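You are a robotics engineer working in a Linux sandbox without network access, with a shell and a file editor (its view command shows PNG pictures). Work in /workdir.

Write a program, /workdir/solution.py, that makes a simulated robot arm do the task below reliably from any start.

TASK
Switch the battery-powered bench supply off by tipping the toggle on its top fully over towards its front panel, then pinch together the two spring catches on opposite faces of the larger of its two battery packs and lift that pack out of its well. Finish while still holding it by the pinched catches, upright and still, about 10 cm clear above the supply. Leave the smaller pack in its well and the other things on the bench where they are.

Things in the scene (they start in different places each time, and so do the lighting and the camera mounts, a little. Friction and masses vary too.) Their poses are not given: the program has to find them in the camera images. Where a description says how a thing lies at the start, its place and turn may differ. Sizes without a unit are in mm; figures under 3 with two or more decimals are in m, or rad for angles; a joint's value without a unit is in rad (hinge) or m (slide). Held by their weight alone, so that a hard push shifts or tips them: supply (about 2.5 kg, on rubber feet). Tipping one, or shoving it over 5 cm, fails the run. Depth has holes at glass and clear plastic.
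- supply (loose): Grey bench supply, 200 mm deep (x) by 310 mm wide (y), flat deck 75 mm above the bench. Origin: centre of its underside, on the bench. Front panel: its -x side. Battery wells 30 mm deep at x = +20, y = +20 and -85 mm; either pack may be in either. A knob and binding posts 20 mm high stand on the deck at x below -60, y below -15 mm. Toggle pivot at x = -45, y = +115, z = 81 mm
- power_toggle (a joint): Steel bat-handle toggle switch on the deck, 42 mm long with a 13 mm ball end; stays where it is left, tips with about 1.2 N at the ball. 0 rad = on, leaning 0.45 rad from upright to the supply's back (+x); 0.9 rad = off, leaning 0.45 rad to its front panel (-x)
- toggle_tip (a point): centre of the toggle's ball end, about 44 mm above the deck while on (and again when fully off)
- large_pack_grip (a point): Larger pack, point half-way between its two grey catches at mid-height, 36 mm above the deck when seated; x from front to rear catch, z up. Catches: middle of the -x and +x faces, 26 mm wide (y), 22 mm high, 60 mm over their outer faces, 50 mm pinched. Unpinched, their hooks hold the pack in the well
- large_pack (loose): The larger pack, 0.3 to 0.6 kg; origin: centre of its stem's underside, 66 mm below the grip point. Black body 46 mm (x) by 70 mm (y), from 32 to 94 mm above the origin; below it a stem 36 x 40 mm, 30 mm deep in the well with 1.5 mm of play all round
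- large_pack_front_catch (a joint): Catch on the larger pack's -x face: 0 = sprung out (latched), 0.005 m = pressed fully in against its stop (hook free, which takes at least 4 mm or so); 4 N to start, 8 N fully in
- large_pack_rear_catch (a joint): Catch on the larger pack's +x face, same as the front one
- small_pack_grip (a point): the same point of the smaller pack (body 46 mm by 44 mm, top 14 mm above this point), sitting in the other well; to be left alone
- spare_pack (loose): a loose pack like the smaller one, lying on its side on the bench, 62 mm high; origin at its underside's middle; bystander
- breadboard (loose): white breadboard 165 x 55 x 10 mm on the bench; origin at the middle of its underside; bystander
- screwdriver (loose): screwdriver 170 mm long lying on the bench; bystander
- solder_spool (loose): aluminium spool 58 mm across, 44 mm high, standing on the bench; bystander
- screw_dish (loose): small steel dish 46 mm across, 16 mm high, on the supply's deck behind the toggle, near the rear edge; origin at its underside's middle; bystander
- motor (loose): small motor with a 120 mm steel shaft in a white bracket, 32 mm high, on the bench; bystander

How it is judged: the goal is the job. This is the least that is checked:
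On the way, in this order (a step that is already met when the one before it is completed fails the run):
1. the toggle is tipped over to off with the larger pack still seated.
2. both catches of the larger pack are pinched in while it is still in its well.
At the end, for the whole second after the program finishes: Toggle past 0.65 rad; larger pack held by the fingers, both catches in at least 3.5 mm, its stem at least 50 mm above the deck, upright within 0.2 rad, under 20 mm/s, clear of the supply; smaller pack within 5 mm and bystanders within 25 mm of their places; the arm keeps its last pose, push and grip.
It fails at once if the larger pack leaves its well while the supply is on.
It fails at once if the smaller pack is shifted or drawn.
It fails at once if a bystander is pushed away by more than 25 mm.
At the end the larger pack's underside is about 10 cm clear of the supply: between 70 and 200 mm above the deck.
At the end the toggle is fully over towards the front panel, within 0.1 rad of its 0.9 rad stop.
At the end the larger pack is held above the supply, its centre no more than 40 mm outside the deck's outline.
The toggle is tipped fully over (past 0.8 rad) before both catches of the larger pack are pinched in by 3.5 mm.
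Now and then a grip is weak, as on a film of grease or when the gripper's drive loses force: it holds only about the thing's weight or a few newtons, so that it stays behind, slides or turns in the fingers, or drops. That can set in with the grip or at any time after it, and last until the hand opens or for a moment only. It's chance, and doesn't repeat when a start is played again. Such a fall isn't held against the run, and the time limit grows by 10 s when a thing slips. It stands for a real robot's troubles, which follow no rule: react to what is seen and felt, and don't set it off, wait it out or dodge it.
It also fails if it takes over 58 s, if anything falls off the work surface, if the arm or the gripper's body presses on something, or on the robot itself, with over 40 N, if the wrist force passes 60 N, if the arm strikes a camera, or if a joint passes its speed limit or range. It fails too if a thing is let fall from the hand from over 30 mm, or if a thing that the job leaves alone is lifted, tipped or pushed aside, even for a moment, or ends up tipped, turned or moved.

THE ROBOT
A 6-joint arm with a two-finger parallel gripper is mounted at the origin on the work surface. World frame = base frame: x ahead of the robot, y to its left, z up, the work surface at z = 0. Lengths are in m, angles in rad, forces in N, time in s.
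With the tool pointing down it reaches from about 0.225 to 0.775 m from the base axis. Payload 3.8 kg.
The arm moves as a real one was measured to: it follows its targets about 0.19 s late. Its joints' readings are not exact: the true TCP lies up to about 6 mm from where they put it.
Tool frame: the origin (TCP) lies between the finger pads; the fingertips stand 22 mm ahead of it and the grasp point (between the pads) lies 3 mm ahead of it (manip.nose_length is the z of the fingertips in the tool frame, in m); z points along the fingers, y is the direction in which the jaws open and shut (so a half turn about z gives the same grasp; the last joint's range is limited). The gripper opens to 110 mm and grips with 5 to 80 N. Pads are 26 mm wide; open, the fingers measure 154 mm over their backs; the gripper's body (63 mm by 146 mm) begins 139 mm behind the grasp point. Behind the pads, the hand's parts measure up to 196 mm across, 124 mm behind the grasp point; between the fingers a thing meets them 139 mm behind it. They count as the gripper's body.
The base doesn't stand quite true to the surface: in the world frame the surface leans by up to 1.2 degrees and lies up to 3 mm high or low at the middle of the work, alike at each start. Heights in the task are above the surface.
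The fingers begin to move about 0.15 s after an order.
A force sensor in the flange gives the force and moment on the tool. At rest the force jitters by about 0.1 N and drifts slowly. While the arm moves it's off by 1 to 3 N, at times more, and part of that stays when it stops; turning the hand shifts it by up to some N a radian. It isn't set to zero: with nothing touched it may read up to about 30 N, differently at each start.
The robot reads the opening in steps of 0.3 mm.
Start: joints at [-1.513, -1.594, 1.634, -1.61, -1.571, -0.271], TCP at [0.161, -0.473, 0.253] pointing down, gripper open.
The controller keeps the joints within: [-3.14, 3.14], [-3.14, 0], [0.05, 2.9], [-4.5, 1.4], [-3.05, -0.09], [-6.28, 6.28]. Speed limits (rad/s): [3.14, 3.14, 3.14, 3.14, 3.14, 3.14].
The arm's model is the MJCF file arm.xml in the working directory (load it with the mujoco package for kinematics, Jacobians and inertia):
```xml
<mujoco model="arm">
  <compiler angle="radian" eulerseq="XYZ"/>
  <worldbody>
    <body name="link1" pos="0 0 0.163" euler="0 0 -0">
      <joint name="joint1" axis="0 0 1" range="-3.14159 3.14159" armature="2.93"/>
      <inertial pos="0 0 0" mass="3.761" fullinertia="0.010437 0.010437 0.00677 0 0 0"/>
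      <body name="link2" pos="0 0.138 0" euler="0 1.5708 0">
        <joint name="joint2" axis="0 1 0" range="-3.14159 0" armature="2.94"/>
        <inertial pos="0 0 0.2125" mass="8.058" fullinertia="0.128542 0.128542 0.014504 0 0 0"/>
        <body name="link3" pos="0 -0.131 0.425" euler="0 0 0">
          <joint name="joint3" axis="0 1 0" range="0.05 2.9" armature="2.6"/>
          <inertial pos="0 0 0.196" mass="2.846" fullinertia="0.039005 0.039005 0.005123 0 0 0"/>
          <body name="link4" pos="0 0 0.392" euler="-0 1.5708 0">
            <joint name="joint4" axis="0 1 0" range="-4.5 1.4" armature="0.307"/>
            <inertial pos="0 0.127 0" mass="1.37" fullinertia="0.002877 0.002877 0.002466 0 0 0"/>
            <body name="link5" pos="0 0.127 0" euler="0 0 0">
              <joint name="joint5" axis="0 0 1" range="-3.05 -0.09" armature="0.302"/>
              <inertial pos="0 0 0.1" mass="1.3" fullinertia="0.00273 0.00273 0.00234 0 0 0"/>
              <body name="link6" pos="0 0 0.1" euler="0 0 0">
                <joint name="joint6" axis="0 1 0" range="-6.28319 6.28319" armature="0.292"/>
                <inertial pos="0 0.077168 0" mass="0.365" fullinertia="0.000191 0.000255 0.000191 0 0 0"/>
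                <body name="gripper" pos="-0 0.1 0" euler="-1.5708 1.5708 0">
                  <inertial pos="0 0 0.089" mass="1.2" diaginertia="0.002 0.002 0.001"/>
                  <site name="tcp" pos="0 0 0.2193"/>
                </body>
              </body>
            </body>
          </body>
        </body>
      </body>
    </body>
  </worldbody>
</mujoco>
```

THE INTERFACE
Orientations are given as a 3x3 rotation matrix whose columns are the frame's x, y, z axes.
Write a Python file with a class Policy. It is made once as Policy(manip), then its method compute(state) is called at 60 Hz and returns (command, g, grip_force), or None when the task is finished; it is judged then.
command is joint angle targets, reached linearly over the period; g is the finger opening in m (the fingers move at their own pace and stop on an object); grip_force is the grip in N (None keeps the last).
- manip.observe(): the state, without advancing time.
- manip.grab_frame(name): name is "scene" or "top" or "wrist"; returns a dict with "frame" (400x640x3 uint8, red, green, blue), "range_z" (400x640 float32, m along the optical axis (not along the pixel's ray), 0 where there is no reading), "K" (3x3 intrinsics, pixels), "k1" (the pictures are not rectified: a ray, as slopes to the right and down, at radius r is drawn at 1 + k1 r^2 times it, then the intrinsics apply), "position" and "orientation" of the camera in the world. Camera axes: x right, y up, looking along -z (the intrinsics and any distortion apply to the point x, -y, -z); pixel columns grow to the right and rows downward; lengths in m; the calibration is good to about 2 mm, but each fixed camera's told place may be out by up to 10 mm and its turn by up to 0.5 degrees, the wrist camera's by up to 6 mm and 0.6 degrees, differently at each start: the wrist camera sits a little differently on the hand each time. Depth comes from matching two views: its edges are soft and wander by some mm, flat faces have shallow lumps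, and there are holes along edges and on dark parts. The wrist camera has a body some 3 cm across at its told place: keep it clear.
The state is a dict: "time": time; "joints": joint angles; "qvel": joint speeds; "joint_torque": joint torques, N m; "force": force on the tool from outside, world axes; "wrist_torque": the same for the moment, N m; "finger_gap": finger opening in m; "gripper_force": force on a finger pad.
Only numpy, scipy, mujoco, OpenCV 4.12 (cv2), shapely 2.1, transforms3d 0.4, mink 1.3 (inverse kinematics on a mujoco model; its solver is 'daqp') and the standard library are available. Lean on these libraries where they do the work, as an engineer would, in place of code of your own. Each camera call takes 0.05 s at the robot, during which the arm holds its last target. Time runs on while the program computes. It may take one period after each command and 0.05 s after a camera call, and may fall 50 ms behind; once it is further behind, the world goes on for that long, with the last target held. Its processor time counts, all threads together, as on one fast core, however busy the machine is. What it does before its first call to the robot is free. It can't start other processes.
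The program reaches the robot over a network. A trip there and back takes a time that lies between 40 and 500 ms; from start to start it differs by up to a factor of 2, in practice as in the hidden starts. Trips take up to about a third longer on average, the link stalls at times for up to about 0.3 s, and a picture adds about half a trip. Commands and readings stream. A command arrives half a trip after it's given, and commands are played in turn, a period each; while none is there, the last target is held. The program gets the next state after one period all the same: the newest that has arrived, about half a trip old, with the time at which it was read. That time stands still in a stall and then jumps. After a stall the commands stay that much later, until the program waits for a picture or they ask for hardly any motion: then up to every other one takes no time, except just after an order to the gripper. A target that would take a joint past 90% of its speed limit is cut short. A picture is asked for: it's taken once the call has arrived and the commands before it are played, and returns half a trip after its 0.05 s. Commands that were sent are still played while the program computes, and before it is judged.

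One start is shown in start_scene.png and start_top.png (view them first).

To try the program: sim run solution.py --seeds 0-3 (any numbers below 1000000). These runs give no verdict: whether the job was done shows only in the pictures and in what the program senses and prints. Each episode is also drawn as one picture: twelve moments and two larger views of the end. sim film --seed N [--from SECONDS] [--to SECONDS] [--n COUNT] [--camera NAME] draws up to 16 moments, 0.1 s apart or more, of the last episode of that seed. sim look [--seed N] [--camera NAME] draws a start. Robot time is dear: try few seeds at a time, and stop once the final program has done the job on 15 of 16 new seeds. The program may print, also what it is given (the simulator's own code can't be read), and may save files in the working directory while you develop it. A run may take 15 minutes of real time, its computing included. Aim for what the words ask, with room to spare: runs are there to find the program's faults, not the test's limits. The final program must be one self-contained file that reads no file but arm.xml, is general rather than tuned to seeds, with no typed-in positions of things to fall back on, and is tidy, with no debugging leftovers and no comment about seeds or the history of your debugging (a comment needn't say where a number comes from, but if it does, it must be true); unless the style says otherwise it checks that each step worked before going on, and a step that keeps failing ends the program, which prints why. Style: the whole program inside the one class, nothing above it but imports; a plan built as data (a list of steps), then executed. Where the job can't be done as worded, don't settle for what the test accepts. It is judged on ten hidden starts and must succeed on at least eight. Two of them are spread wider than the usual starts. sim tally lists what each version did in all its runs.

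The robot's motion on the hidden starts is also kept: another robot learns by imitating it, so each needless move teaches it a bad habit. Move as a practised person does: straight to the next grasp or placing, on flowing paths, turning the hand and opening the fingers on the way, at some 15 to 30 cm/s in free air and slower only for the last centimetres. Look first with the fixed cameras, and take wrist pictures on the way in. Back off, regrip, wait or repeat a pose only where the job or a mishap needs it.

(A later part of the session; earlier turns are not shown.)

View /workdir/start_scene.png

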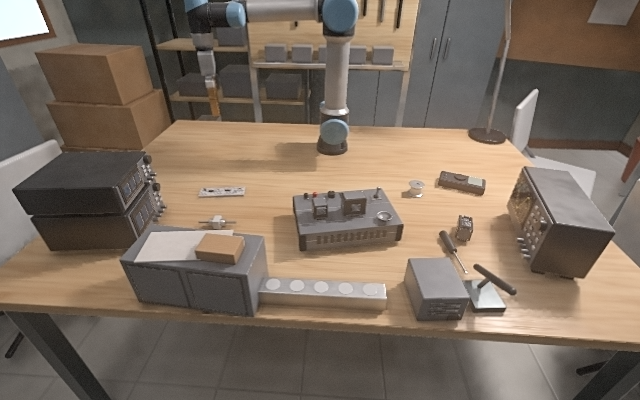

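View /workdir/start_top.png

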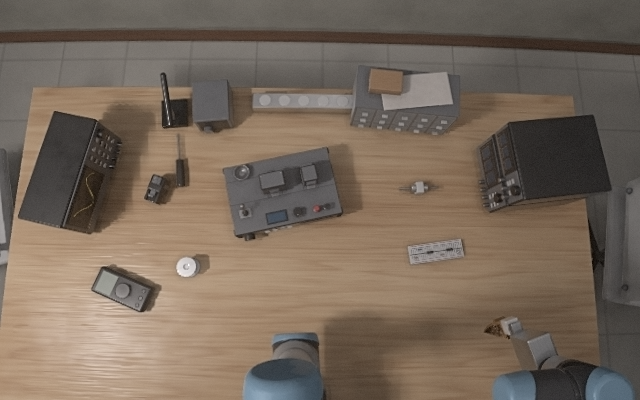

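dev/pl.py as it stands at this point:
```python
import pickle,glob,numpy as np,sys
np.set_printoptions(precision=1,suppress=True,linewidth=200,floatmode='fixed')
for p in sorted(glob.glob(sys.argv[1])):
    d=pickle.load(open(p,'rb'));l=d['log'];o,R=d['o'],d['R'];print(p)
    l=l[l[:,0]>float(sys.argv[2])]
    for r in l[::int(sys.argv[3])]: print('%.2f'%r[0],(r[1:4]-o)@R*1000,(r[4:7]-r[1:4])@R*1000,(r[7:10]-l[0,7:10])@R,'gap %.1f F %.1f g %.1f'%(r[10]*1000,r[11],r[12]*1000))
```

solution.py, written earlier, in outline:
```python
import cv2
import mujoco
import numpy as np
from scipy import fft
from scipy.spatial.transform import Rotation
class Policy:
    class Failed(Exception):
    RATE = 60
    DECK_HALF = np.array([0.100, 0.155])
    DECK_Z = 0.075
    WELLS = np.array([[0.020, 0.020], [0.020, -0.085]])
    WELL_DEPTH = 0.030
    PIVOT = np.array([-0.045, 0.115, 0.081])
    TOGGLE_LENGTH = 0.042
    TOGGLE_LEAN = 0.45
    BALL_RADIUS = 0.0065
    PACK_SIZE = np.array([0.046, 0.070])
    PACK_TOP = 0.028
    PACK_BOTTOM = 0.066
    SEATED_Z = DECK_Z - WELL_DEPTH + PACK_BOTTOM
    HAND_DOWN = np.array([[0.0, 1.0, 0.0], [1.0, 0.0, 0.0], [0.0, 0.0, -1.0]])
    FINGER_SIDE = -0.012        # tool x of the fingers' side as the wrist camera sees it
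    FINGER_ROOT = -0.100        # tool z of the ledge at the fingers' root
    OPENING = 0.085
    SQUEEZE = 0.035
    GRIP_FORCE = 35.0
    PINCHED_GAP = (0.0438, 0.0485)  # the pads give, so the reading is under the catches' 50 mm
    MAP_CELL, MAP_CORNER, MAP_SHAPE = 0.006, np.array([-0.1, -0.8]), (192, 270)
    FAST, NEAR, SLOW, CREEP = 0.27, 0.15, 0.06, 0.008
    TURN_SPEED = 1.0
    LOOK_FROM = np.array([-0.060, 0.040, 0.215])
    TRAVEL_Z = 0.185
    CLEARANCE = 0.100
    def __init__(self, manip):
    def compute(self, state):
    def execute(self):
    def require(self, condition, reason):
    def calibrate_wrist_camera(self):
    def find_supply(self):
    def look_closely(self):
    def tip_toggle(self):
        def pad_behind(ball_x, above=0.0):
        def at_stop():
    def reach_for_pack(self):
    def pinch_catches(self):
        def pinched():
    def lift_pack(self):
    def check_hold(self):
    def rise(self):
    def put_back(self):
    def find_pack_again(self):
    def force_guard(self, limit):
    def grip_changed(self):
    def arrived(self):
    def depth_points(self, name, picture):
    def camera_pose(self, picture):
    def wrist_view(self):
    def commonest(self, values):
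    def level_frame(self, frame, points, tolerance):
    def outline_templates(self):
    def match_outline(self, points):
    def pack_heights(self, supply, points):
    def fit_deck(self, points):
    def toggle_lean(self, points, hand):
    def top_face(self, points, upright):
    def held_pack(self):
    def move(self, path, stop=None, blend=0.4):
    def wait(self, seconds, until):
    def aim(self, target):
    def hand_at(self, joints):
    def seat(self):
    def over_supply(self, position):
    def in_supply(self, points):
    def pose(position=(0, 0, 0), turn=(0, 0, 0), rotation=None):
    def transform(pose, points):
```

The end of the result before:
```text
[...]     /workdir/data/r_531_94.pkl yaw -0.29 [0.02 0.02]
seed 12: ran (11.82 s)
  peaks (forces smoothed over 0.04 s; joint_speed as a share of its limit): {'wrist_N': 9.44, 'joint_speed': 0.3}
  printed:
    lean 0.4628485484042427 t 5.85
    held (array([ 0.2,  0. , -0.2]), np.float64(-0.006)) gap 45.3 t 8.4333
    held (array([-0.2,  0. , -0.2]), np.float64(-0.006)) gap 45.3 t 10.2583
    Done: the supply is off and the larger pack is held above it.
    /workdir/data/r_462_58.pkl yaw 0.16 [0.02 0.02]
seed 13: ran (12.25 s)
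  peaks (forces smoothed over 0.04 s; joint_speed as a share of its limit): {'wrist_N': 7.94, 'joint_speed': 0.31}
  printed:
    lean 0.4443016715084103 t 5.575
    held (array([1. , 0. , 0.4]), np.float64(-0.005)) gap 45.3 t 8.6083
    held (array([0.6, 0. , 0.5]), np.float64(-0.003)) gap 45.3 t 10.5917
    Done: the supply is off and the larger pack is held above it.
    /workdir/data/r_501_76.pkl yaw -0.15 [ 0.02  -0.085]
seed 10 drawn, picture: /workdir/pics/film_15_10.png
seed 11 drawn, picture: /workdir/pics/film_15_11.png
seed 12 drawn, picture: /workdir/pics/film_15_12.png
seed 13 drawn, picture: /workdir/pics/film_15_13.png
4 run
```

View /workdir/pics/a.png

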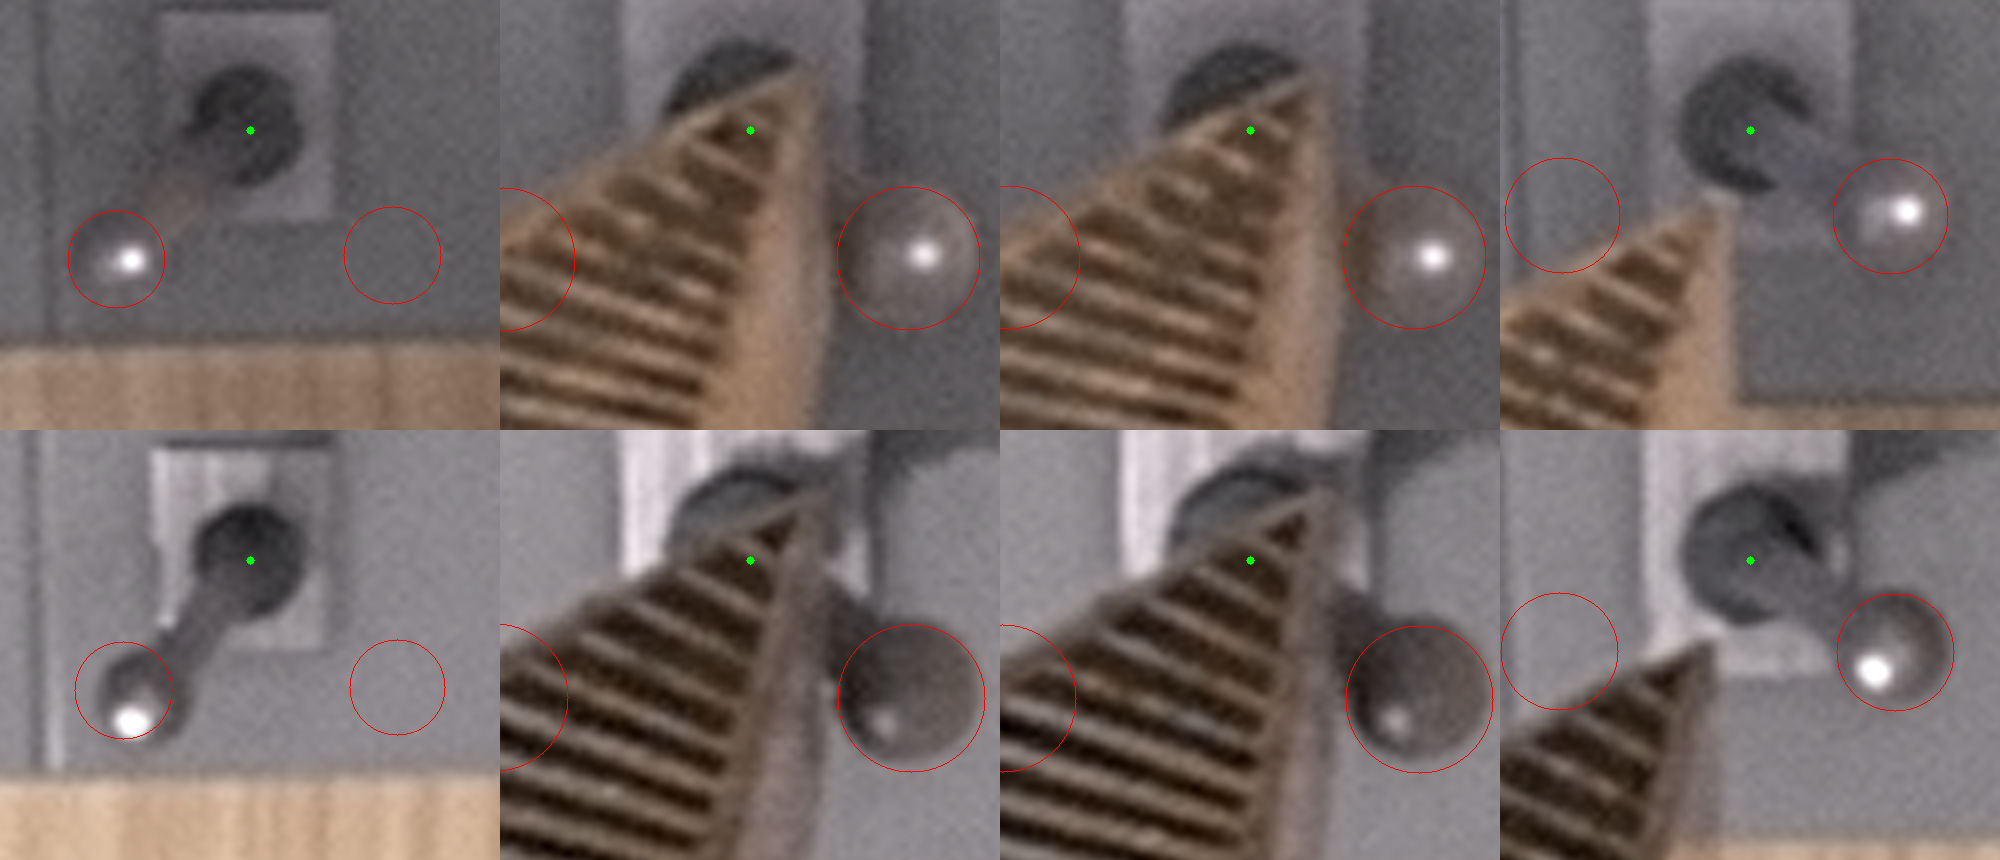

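```bash
cd /workdir; python dev/pl.py 'data/r_531*' 2.5 6
```

View /workdir/pics/film_15_11.png

```text
data/r_531_94.pkl
2.51 [-115.6 -226.3  224.6] [14.2 87.5 -5.6] [0.0 0.0 0.0] gap 84.9 F 0.0 g 85.0
2.62 [-110.1 -195.5  222.7] [13.5 83.2 -5.3] [-0.6 -1.2 -0.1] gap 84.9 F 0.0 g 85.0
2.72 [-105.9 -171.2  221.2] [13.9 85.4 -5.5] [-0.4 -0.5 -0.9] gap 84.9 F 0.0 g 85.0
2.81 [-101.6 -146.9  219.7] [14.3 87.7 -5.7] [ 2.2 -0.6 -0.5] gap 84.9 F 0.0 g 85.0
2.92 [ -96.5 -118.2  217.9] [13.9 85.5 -5.6] [-0.6 -0.3 -0.1] gap 84.9 F 0.0 g 85.0
3.02 [-91.9 -91.7 216.3] [13.9 85.6 -5.7] [ 0.2  0.5 -0.5] gap 84.9 F 0.0 g 85.0
3.12 [-86.8 -63.0 214.5] [13.3 82.1 -5.5] [ 0.2 -0.1 -0.3] gap 84.9 F 0.0 g 85.0
3.23 [-82.2 -36.5 212.9] [11.7 72.8 -5.0] [ 0.4 -0.5 -1.0] gap 84.9 F 0.0 g 85.0
3.32 [-77.9 -12.4 211.4] [ 8.5 54.5 -3.8] [ 0.3  0.4 -0.3] gap 84.9 F 0.0 g 85.0
3.42 [-73.9  11.5 209.8] [ 4.6 31.1 -2.3] [ 0.7  1.9 -0.6] gap 84.9 F 0.0 g 85.0
3.75 [-69.6  41.2 207.6] [ 0.6  2.8 -0.8] [-0.0  0.9 -1.0] gap 84.9 F 0.0 g 85.0
3.86 [-69.4  42.1 207.6] [ 2.9 10.9 -5.4] [ 0.1  0.2 -0.6] gap 84.9 F 0.0 g 85.0
3.96 [-69.3  42.8 207.4] [  7.9  29.1 -15.1] [ 0.1  0.4 -0.4] gap 84.9 F 0.0 g 85.0
4.05 [-68.4  45.6 206.0] [ 13.0  48.3 -25.9] [-0.7 -0.7  0.4] gap 84.9 F 0.0 g 85.0
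4.15 [-65.7  54.8 201.4] [ 14.4  54.5 -34.4] [-0.8 -1.8 -0.3] gap 84.9 F 0.0 g 85.0
4.26 [-60.7  72.4 192.2] [ 10.8  42.2 -39.5] [-0.5  0.5 -1.0] gap 84.9 F 0.0 g 85.0
4.35 [-56.1  89.1 182.0] [  5.7  25.9 -42.6] [ 1.4  0.7 -0.5] gap 84.9 F 0.0 g 85.0
4.45 [-52.4 103.1 169.2] [ -0.9  11.9 -37.5] [-0.0  1.9  0.2] gap 84.9 F 0.0 g 85.0
4.56 [-50.8 110.8 154.3] [ -7.8   4.2 -24.4] [-0.3  0.2 -1.1] gap 84.9 F 0.0 g 85.0
4.65 [-51.2 113.4 143.2] [-13.3   1.6 -13.4] [ 0.4  0.6 -1.4] gap 84.9 F 0.0 g 85.0
4.75 [-53.9 114.4 135.3] [-16.7   0.6  -5.5] [ 0.4  1.6 -1.4] gap 84.9 F 0.0 g 85.0
4.86 [-58.8 114.8 131.6] [-17.8   0.2  -1.8] [ 0.2  0.4 -0.1] gap 84.9 F 0.0 g 85.0
4.95 [-63.7 114.9 130.5] [-18.9   0.1  -0.7] [ 2.6 -0.0 -0.5] gap 84.9 F 1.2 g 85.0
5.05 [-69.0 115.0 130.4] [-19.4  -0.0  -0.6] [2.7 0.1 1.2] gap 84.9 F 1.2 g 85.0
5.15 [-75.0 115.0 130.2] [-18.3  -0.0  -0.4] [1.9 0.8 1.4] gap 84.9 F 1.0 g 85.0
5.26 [-81.5 115.1 130.1] [-15.2  -0.1  -0.3] [2.0 0.1 1.4] gap 84.9 F 0.8 g 85.0
5.35 [-86.7 115.1 130.1] [-11.9  -0.1  -0.3] [1.3 0.5 0.8] gap 84.9 F 0.8 g 85.0
5.46 [-91.9 115.0 130.0] [-7.4 -0.0 -0.2] [ 2.2  0.1 -1.5] gap 84.9 F 1.1 g 85.0
5.55 [-95.1 115.0 130.0] [-4.2 -0.0 -0.2] [ 2.1  0.8 -0.8] gap 84.9 F 1.0 g 85.0
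5.65 [-97.1 115.0 130.0] [-2.2 -0.0 -0.2] [ 5.4  0.6 -1.0] gap 85.2 F 2.3 g 85.0
5.98 [-98.0 115.0 130.3] [-0.9  0.0  1.1] [ 9.2  0.8 -1.1] gap 85.2 F 3.8 g 85.0
6.08 [-98.0 115.0 130.3] [ 1.4  0.0 11.3] [ 9.3  0.3 -0.6] gap 85.2 F 3.9 g 85.0
6.18 [-98.1 114.9 130.7] [ 6.7 -0.8 31.1] [ 8.2  0.4 -1.2] gap 85.2 F 3.4 g 85.0
6.28 [-98.0 114.8 133.9] [17.3 -6.9 44.8] [ 1.1  0.1 -2.0] gap 85.2 F 0.7 g 85.0
6.38 [-96.2 114.8 143.3] [ 32.6 -20.8  41.3] [-1.5 -0.2 -2.1] gap 84.9 F 0.0 g 85.0
6.47 [-90.4 113.2 159.2] [ 46.7 -36.8  25.8] [-2.3  1.4 -1.1] gap 84.9 F 0.0 g 85.0
6.58 [-79.8 106.9 173.1] [ 56.4 -48.4  11.9] [-0.7  1.1  0.2] gap 84.9 F 0.0 g 85.0
6.67 [-64.4  94.8 180.6] [ 60.9 -54.0   4.2] [-0.6  1.0 -0.6] gap 84.9 F 0.0 g 85.0
6.78 [-46.2  79.3 183.4] [ 58.3 -52.3  -2.1] [-0.2  1.6 -0.3] gap 84.9 F 0.0 g 85.0
6.88 [-25.1  60.8 184.5] [ 44.1 -40.0 -13.0] [0.2 0.3 0.9] gap 84.9 F 0.0 g 85.0
6.97 [ -7.8  45.6 184.0] [ 27.8 -25.6 -26.8] [ 1.5 -0.1  0.3] gap 84.9 F 0.0 g 85.0
7.08 [  6.8  32.5 180.1] [ 13.2 -12.5 -37.7] [ 0.6 -0.1  0.4] gap 84.9 F 0.0 g 85.0
7.17 [ 15.0  24.9 171.2] [  5.0  -4.9 -41.5] [-0.5 -0.6  0.7] gap 84.9 F 0.0 g 85.0
7.28 [ 18.5  21.6 157.6] [  1.5  -1.6 -36.8] [0.3 0.5 0.5] gap 84.9 F 0.0 g 85.0
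7.38 [ 19.6  20.6 145.2] [  0.4  -0.6 -30.2] [-0.1  0.4 -1.4] gap 84.9 F 0.0 g 85.0
7.48 [ 19.9  20.2 132.3] [  0.1  -0.2 -20.5] [-0.5  0.3 -1.2] gap 84.9 F 0.0 g 85.0
7.58 [ 19.9  20.1 123.9] [  0.1  -0.1 -12.9] [-0.6  0.2 -1.0] gap 84.9 F 0.0 g 85.0
7.68 [ 19.9  20.0 117.0] [ 0.1 -0.0 -6.0] [-0.2  0.4 -0.3] gap 84.9 F 0.0 g 80.7
7.78 [ 20.0  20.0 113.5] [ 0.0  0.0 -2.5] [ 0.4  0.3 -0.5] gap 84.9 F 0.0 g 67.6
7.88 [ 20.0  20.0 112.0] [ 0.0  0.0 -1.0] [ 0.1  0.2 -0.4] gap 84.9 F 0.0 g 54.6
7.97 [ 20.0  20.0 111.3] [ 0.0  0.0 -0.3] [-0.4  0.5 -0.4] gap 82.4 F 0.0 g 41.5
8.07 [ 20.0  20.0 111.1] [ 0.0  0.0 -0.1] [ 0.0  0.2 -0.6] gap 71.3 F 0.0 g 35.0
8.18 [ 20.2  20.0 111.2] [-0.2  0.0 -0.2] [-0.7  0.2  2.1] gap 57.6 F 4.7 g 35.0
8.28 [ 20.2  20.0 111.3] [-0.2 -0.0 -0.3] [ 0.2 -0.9  5.6] gap 45.3 F 35.2 g 35.0
8.61 [ 20.2  20.0 111.4] [-0.2 -0.0 -0.1] [-0.9 -0.6  4.5] gap 45.3 F 35.0 g 35.0
8.71 [ 20.2  20.0 111.4] [-0.2 -0.0  1.7] [-0.6 -0.6  4.5] gap 45.3 F 35.0 g 35.0
8.82 [ 20.2  20.0 111.4] [-0.2 -0.0  6.2] [-0.3 -0.0  3.0] gap 45.3 F 35.0 g 35.0
8.92 [ 19.9  20.0 111.6] [ 0.1  0.0 12.0] [ 2.5  0.2 -6.5] gap 45.3 F 35.0 g 35.0
9.02 [ 19.9  19.9 113.5] [ 0.1  0.2 17.8] [ 2.5 -0.5 -7.3] gap 45.3 F 35.0 g 35.0
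9.11 [ 19.9  19.9 117.1] [ 0.1  0.2 25.7] [ 1.9 -0.2 -7.3] gap 45.3 F 35.0 g 35.0
9.21 [ 19.9  19.9 122.7] [ 0.2  0.2 34.6] [ 2.6 -0.6 -6.9] gap 45.3 F 35.0 g 35.0
9.31 [ 19.9  19.9 130.5] [ 0.2  0.2 41.7] [ 1.2  1.0 -6.9] gap 45.3 F 35.0 g 35.0
9.42 [ 19.9  20.0 142.4] [ 0.2  0.2 44.8] [ 0.5  0.3 -6.6] gap 45.3 F 35.0 g 35.0
9.51 [ 19.9  20.0 154.6] [ 0.2  0.1 47.6] [ 0.4  0.7 -7.1] gap 45.3 F 35.0 g 35.0
9.62 [ 20.0  20.1 170.2] [ 0.1  0.1 47.0] [-0.4 -0.0 -6.2] gap 45.3 F 35.0 g 35.0
9.71 [ 20.0  20.1 183.8] [ 0.1  0.1 47.0] [-0.5  0.6 -6.9] gap 45.3 F 35.0 g 35.0
9.81 [ 20.1  20.1 198.7] [ 0.0  0.1 40.2] [ 0.6 -0.3 -6.1] gap 45.3 F 35.0 g 35.0
9.91 [ 20.1  20.2 213.4] [-0.0  0.0 27.5] [-0.4 -0.1 -6.0] gap 45.3 F 35.0 g 35.0
10.01 [ 20.2  20.2 226.2] [-0.1 -0.0 14.8] [-0.1  1.1 -5.1] gap 45.3 F 35.0 g 35.0
10.11 [ 20.2  20.2 234.5] [-0.0 -0.0  6.5] [ 0.3  1.0 -5.1] gap 45.3 F 35.0 g 35.0
10.43 [ 19.9  20.1 240.3] [0.2 0.1 0.7] [-0.1  0.9 -6.2] gap 45.3 F 35.0 g 35.0
```

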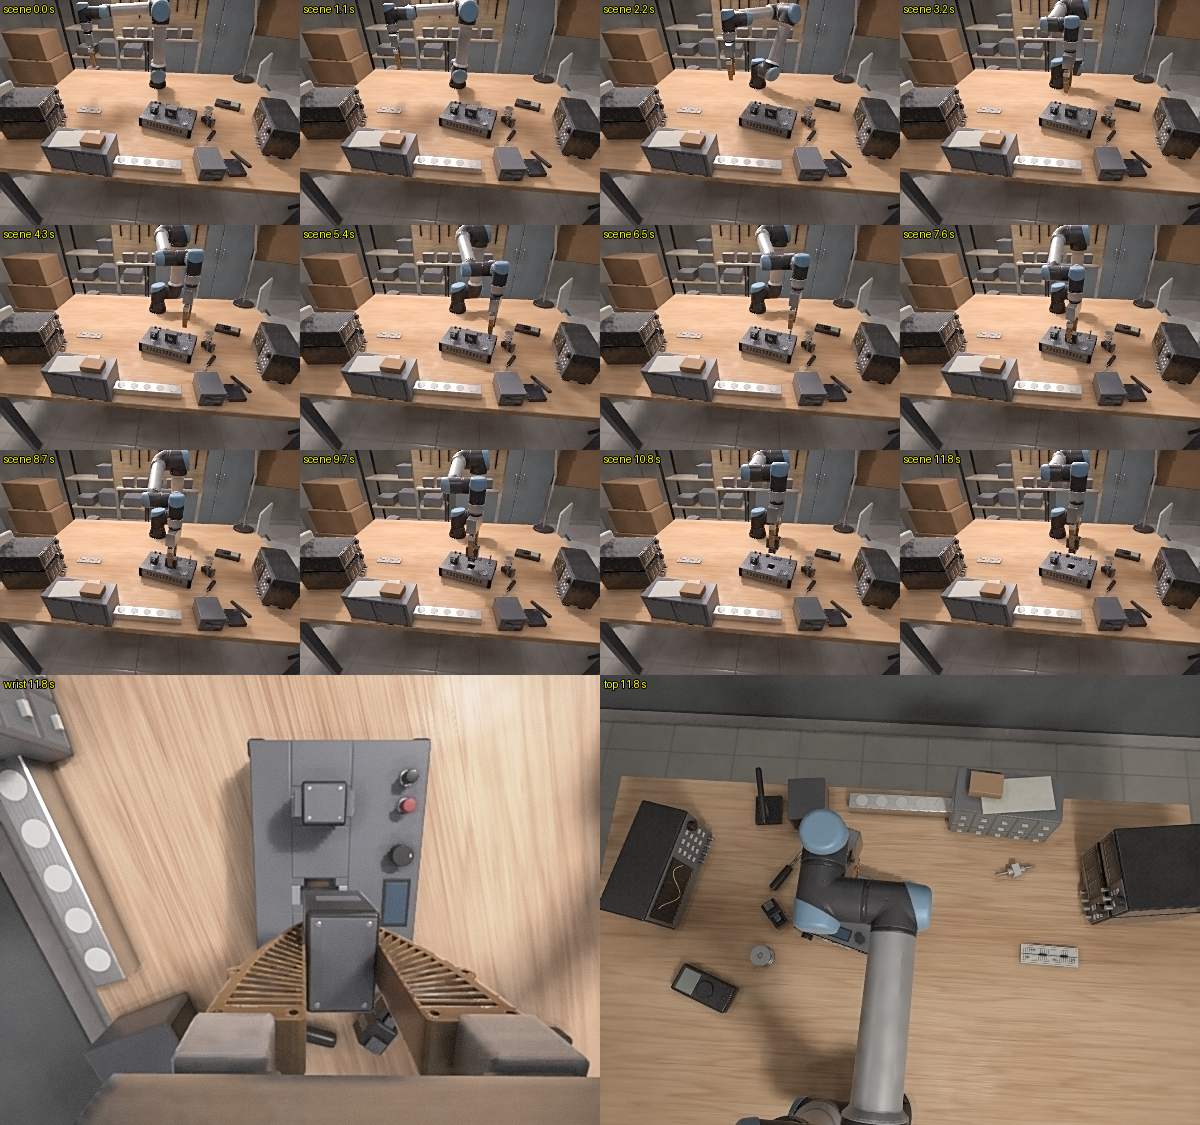

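```bash
cd /workdir; cat > dev/inj1.txt <<'E'
_Q=Policy
class Policy(_Q):
    TAG='i1'
    def pinch_catches(s):
        s.opening=.035
        for F in (5,7,9,12,15,18,21,25,30,40,60,25):
            s.force=F;yield from s.wait(.6,lambda:False);print(F,round(s.state['finger_gap']*1000,1),round(s.state['gripper_force'],1))
        s.force=35
        yield from super().pinch_catches()
    def check_hold(s):
        yield from s.wait(.7,lambda:False)
        s.force=5;yield from s.wait(1.5,lambda:False);s.held_pack();yield
        s.opening=.075;yield from s.wait(1.5,lambda:False)
        pts,h=s.wrist_view();print(s.pack_heights(s.supply,pts));s.manip.grab_frame('scene');yield
E
cat solution.py dev/wrap.txt dev/inj1.txt > dev/t.py; sim run dev/t.py --seeds 10-13 --film
```

```text
seed 10: ran (22.72 s)
  peaks (forces smoothed over 0.04 s; joint_speed as a share of its limit): {'wrist_N': 8.06, 'joint_speed': 0.29}
  printed:
    lean 0.44920479458414764 t 5.15
    5 56.2 5.1
    7 51.1 7.0
    9 48.3 9.0
    12 47.8 12.0
    15 47.0 15.0
    18 46.4 18.0
    21 46.1 21.0
    25 45.9 25.0
    30 45.6 30.0
    40 45.0 40.0
    60 44.5 60.0
    25 45.9 25.0
    held (array([-0.4,  0. ,  0.7]), np.float64(-0.003)) gap 45.3 t 15.3333
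    held (array([-0.7,  0. ,  1.6]), np.float64(-0.003)) gap 56.2 t 19.275
    [ 0.05002847 -0.03061408]
    Done: the supply is off and the larger pack is held above it.
    /workdir/data/i1_559_-136.pkl yaw -0.21 [ 0.02  -0.085]
seed 11: ran (23.02 s)
  peaks (forces smoothed over 0.04 s; joint_speed as a share of its limit): {'wrist_N': 8.96, 'joint_speed': 0.32}
  printed:
    lean 0.4263454787056001 t 5.65
    5 56.8 4.9
    7 51.3 7.0
    9 48.3 9.0
    12 47.8 12.0
    15 47.0 15.0
    18 46.4 18.0
    21 46.1 21.0
    25 45.9 25.0
    30 45.6 30.0
    40 45.3 40.0
    60 44.5 60.0
    25 45.9 25.0
    held (array([-0. ,  0. , -0.6]), np.float64(-0.004)) gap 45.3 t 15.4833
    held (array([-0.1,  0. ,  0.8]), np.float64(-0.006)) gap 56.2 t 19.375
    [0.08131187 0.05154772]
    Done: the supply is off and the larger pack is held above it.
    /workdir/data/i1_531_94.pkl yaw -0.29 [0.02 0.02]
seed 12: ran (22.98 s)
  peaks (forces smoothed over 0.04 s; joint_speed as a share of its limit): {'wrist_N': 9.78, 'joint_speed': 0.3}
  printed:
    lean 0.4628485484042427 t 5.85
    5 56.5 5.0
    7 51.1 7.0
    9 48.3 9.0
    12 47.8 12.0
    15 47.0 15.0
    18 46.4 18.0
    21 46.1 21.0
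    25 45.9 25.0
    30 45.6 30.0
    40 45.3 40.0
    60 44.5 60.0
    25 45.9 25.0
    held (array([-0.4,  0. , -0.3]), np.float64(-0.006)) gap 45.3 t 15.6583
    held (array([-0.5,  0. ,  0.5]), np.float64(-0.007)) gap 56.5 t 19.55
    [0.080246   0.05046688]
    Done: the supply is off and the larger pack is held above it.
    /workdir/data/i1_462_58.pkl yaw 0.16 [0.02 0.02]
seed 13: ran (23.66 s)
  peaks (forces smoothed over 0.04 s; joint_speed as a share of its limit): {'wrist_N': 8.9, 'joint_speed': 0.31}
  printed:
    lean 0.4443016715084103 t 5.575
    5 56.8 4.9
    7 51.1 7.0
    9 48.3 9.0
    12 47.8 12.0
    15 47.0 15.0
    18 46.4 18.0
    21 45.9 21.0
    25 45.9 25.0
    30 45.6 30.0
    40 45.3 40.0
    60 44.5 60.0
    25 45.9 25.0
    held (array([0.3, 0. , 0.3]), np.float64(-0.006)) gap 45.3 t 15.8417
    held (array([-0.2,  0. ,  1. ]), np.float64(-0.004)) gap 56.5 t 19.85
    [ 0.0499757  -0.03018626]
    Done: the supply is off and the larger pack is held above it.
    /workdir/data/i1_501_76.pkl yaw -0.15 [ 0.02  -0.085]
seed 10 drawn, picture: /workdir/pics/film_19_10.png
seed 11 drawn, picture: /workdir/pics/film_19_11.png
seed 12 drawn, picture: /workdir/pics/film_19_12.png
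seed 13 drawn, picture: /workdir/pics/film_19_13.png
4 run
```

```bash
cd /workdir; cat > dev/last.py <<'E'
import pickle,glob,numpy as np,cv2,sys
rows=[]
for p in sorted(glob.glob(sys.argv[1])):
    d=pickle.load(open(p,'rb'));w=[f for t,n,f in d['pics'] if n=='wrist'][-1];s=[f for t,n,f in d['pics'] if n=='scene']
    rows.append(np.vstack([cv2.resize(w['frame'][60:360,200:500,::-1],(500,500))]+([cv2.resize(s[-1]['frame'][110:270,240:440,::-1],(500,400))] if s else [])))
cv2.imwrite('pics/a.png',np.hstack(rows))
E
python dev/last.py 'data/i1*'
```

View /workdir/pics/a.png

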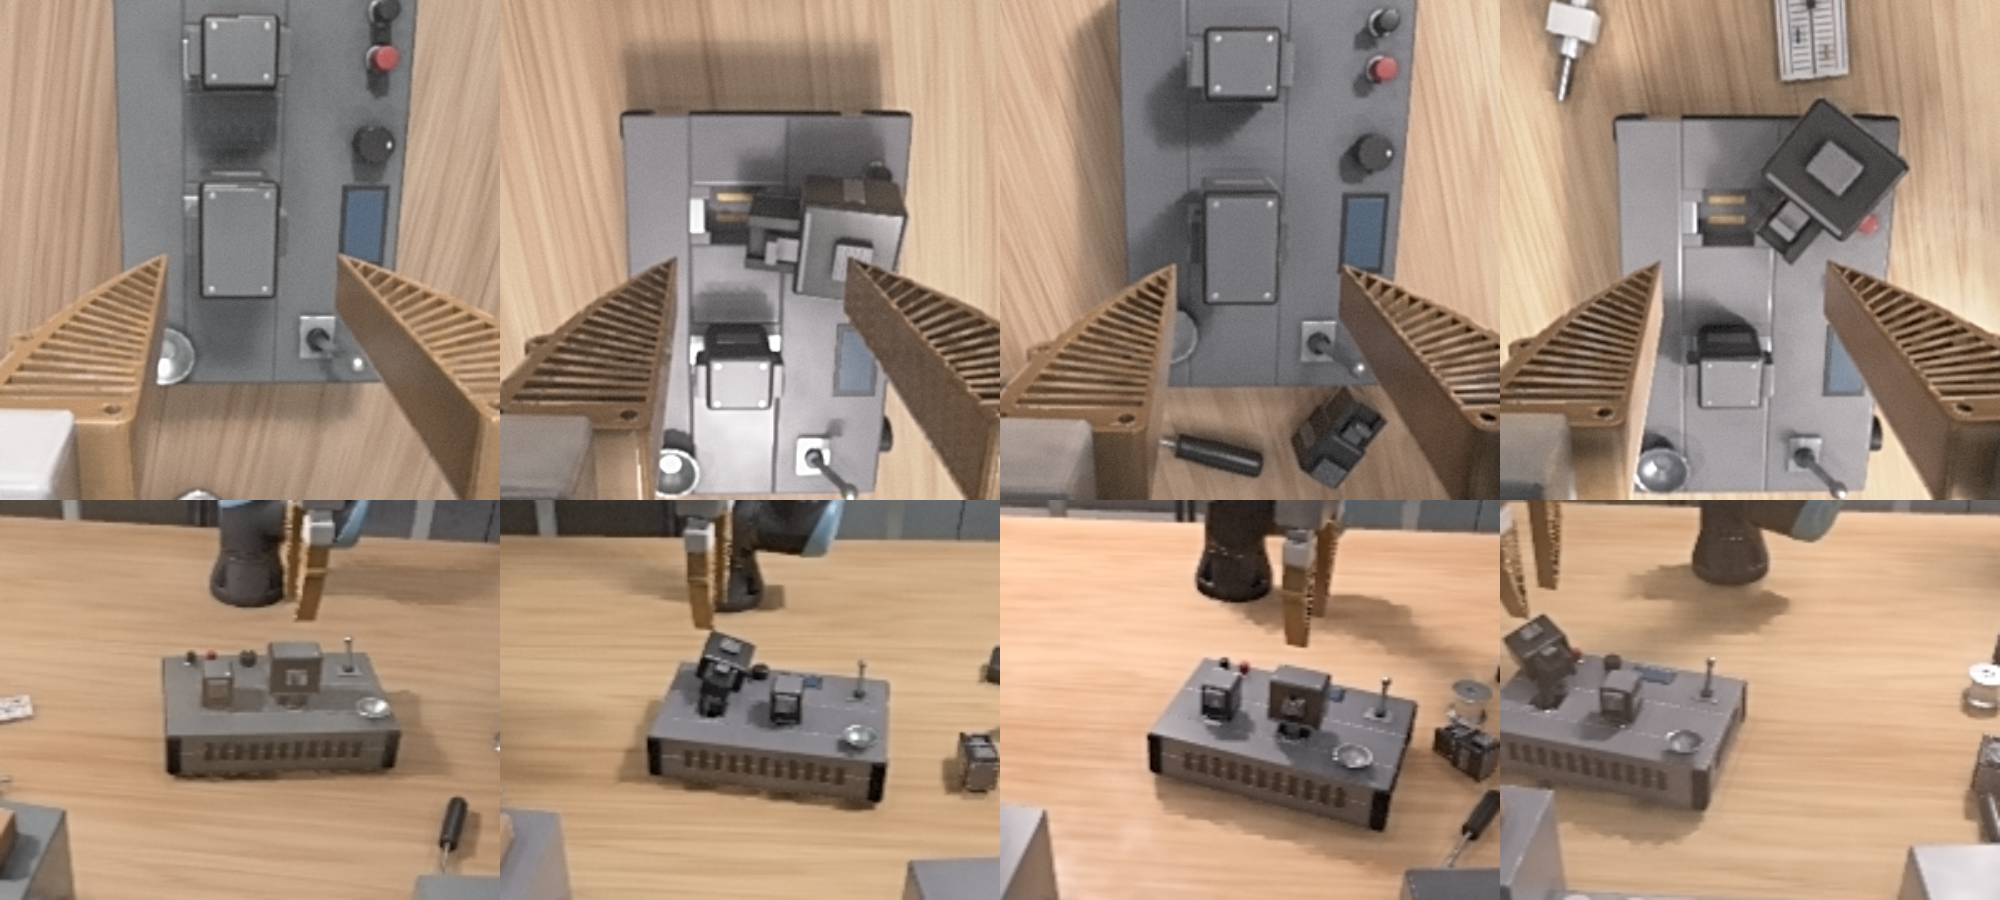

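```bash
cd /workdir; cat > dev/al.py <<'E'
import pickle,glob,numpy as np,sys,cv2
sys.path.insert(0,'.')
from solution import Policy
np.set_printoptions(precision=1,suppress=True,linewidth=200)
class M:
    nose_length=.022
    def grab_frame(s,n): return s.f
for p in sorted(glob.glob(sys.argv[1])):
    d=pickle.load(open(p,'rb'));m=M();P=Policy(m);P.mount,P.told_mount=d['mount'],d['told'];print(p,d['well'])
    m.f=d['pics'][1][2];list(P.find_supply());print(' top n',P.up[:2]*1000,'wrist n',d['S'][:2,2]*1000);P.supply=d['S']
    for t,n,f in d['pics'][3:]:
        if n!='wrist':continue
        m.f=f;pts,h=P.wrist_view()
        try:S=P.fit_deck(pts)
        except Exception as e:
            pts2=pts.copy();print('  ',t,e);continue
        L=np.linalg.inv(S)@h;print('  %.1f'%t,'tcp',L[:3,3]*1000,'stem',(L@[0,0,.066,1])[:3]*1000,'yaw',L[1,1]*1000,'shift',(np.linalg.inv(d['S'])@S)[:3,3]*1000)
E
python dev/al.py 'data/r_*'; sim film --seed 13 --from 19.9 --to 21.2 --n 12 --camera wrist
```

```text
data/r_462_58.pkl [0. 0.]
 top n [-15.1   1.4] wrist n [-19.6   9.1]
  5.8 tcp [-98.6 114.6 129.5] stem [-98.5 114.6  63.5] yaw 1.4828866734232102 shift [-0.8  0.2  0.6]
  8.4 tcp [ 20.7  18.7 111.7] stem [20.8 18.7 45.7] yaw 1.9132158053386898 shift [-0.7  1.3 -0.4]
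  10.3 tcp [ 20.3  20.8 240.1] stem [ 20.3  20.8 174.1] yaw -2.4217958299156552 shift [-0.2 -1.1 -0.4]
data/r_501_76.pkl [ 0.  -0.1]
 top n [-17.7   5.1] wrist n [-9.5 14.8]
  5.6 tcp [-98.1 113.6 129.5] stem [-98.  113.6  63.5] yaw -0.5562504422588582 shift [0.1 1.5 0.6]
  8.6 tcp [ 20.5 -83.7 112.3] stem [ 20.5 -83.7  46.3] yaw -2.3490592197029723 shift [-0.5 -1.4 -1. ]
  10.6 tcp [ 19.9 -84.3 241. ] stem [ 19.9 -84.2 175. ] yaw 1.9822689713397115 shift [-0.3 -1.7 -1.1]
data/r_531_94.pkl [0. 0.]
 top n [-6.   7.8] wrist n [-8.5  5.6]
  5.7 tcp [-98.3 113.8 130.4] stem [-98.1 113.8  64.4] yaw -0.05919296664700482 shift [ 0.4  1.3 -0.3]
  8.3 tcp [ 19.1  19.5 111.1] stem [19.2 19.5 45.1] yaw -2.0001799398523428 shift [1.  0.5 0.3]
  10.2 tcp [ 19.6  20.7 239.1] stem [ 19.6  20.6 173.1] yaw -4.461462153659839 shift [ 0.1 -0.5  0.7]
data/r_559_-136.pkl [ 0.  -0.1]
 top n [-9.6  0.3] wrist n [-17.5  13. ]
  5.2 tcp [-98.6 114.1 129.8] stem [-98.5 114.   63.8] yaw 2.048669683856645 shift [-0.1  0.7  0.5]
  8.1 tcp [ 21.3 -83.6 112.6] stem [ 21.3 -83.6  46.6] yaw 1.31901482268684 shift [-1.  -1.4 -1.2]
  10.0 tcp [ 20.9 -84.  240.4] stem [ 20.9 -84.  174.4] yaw -2.5665076188135503 shift [-0.6 -1.8 -0.9]
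picture: /workdir/pics/part_0_13.png
```

View /workdir/pics/part_0_13.png

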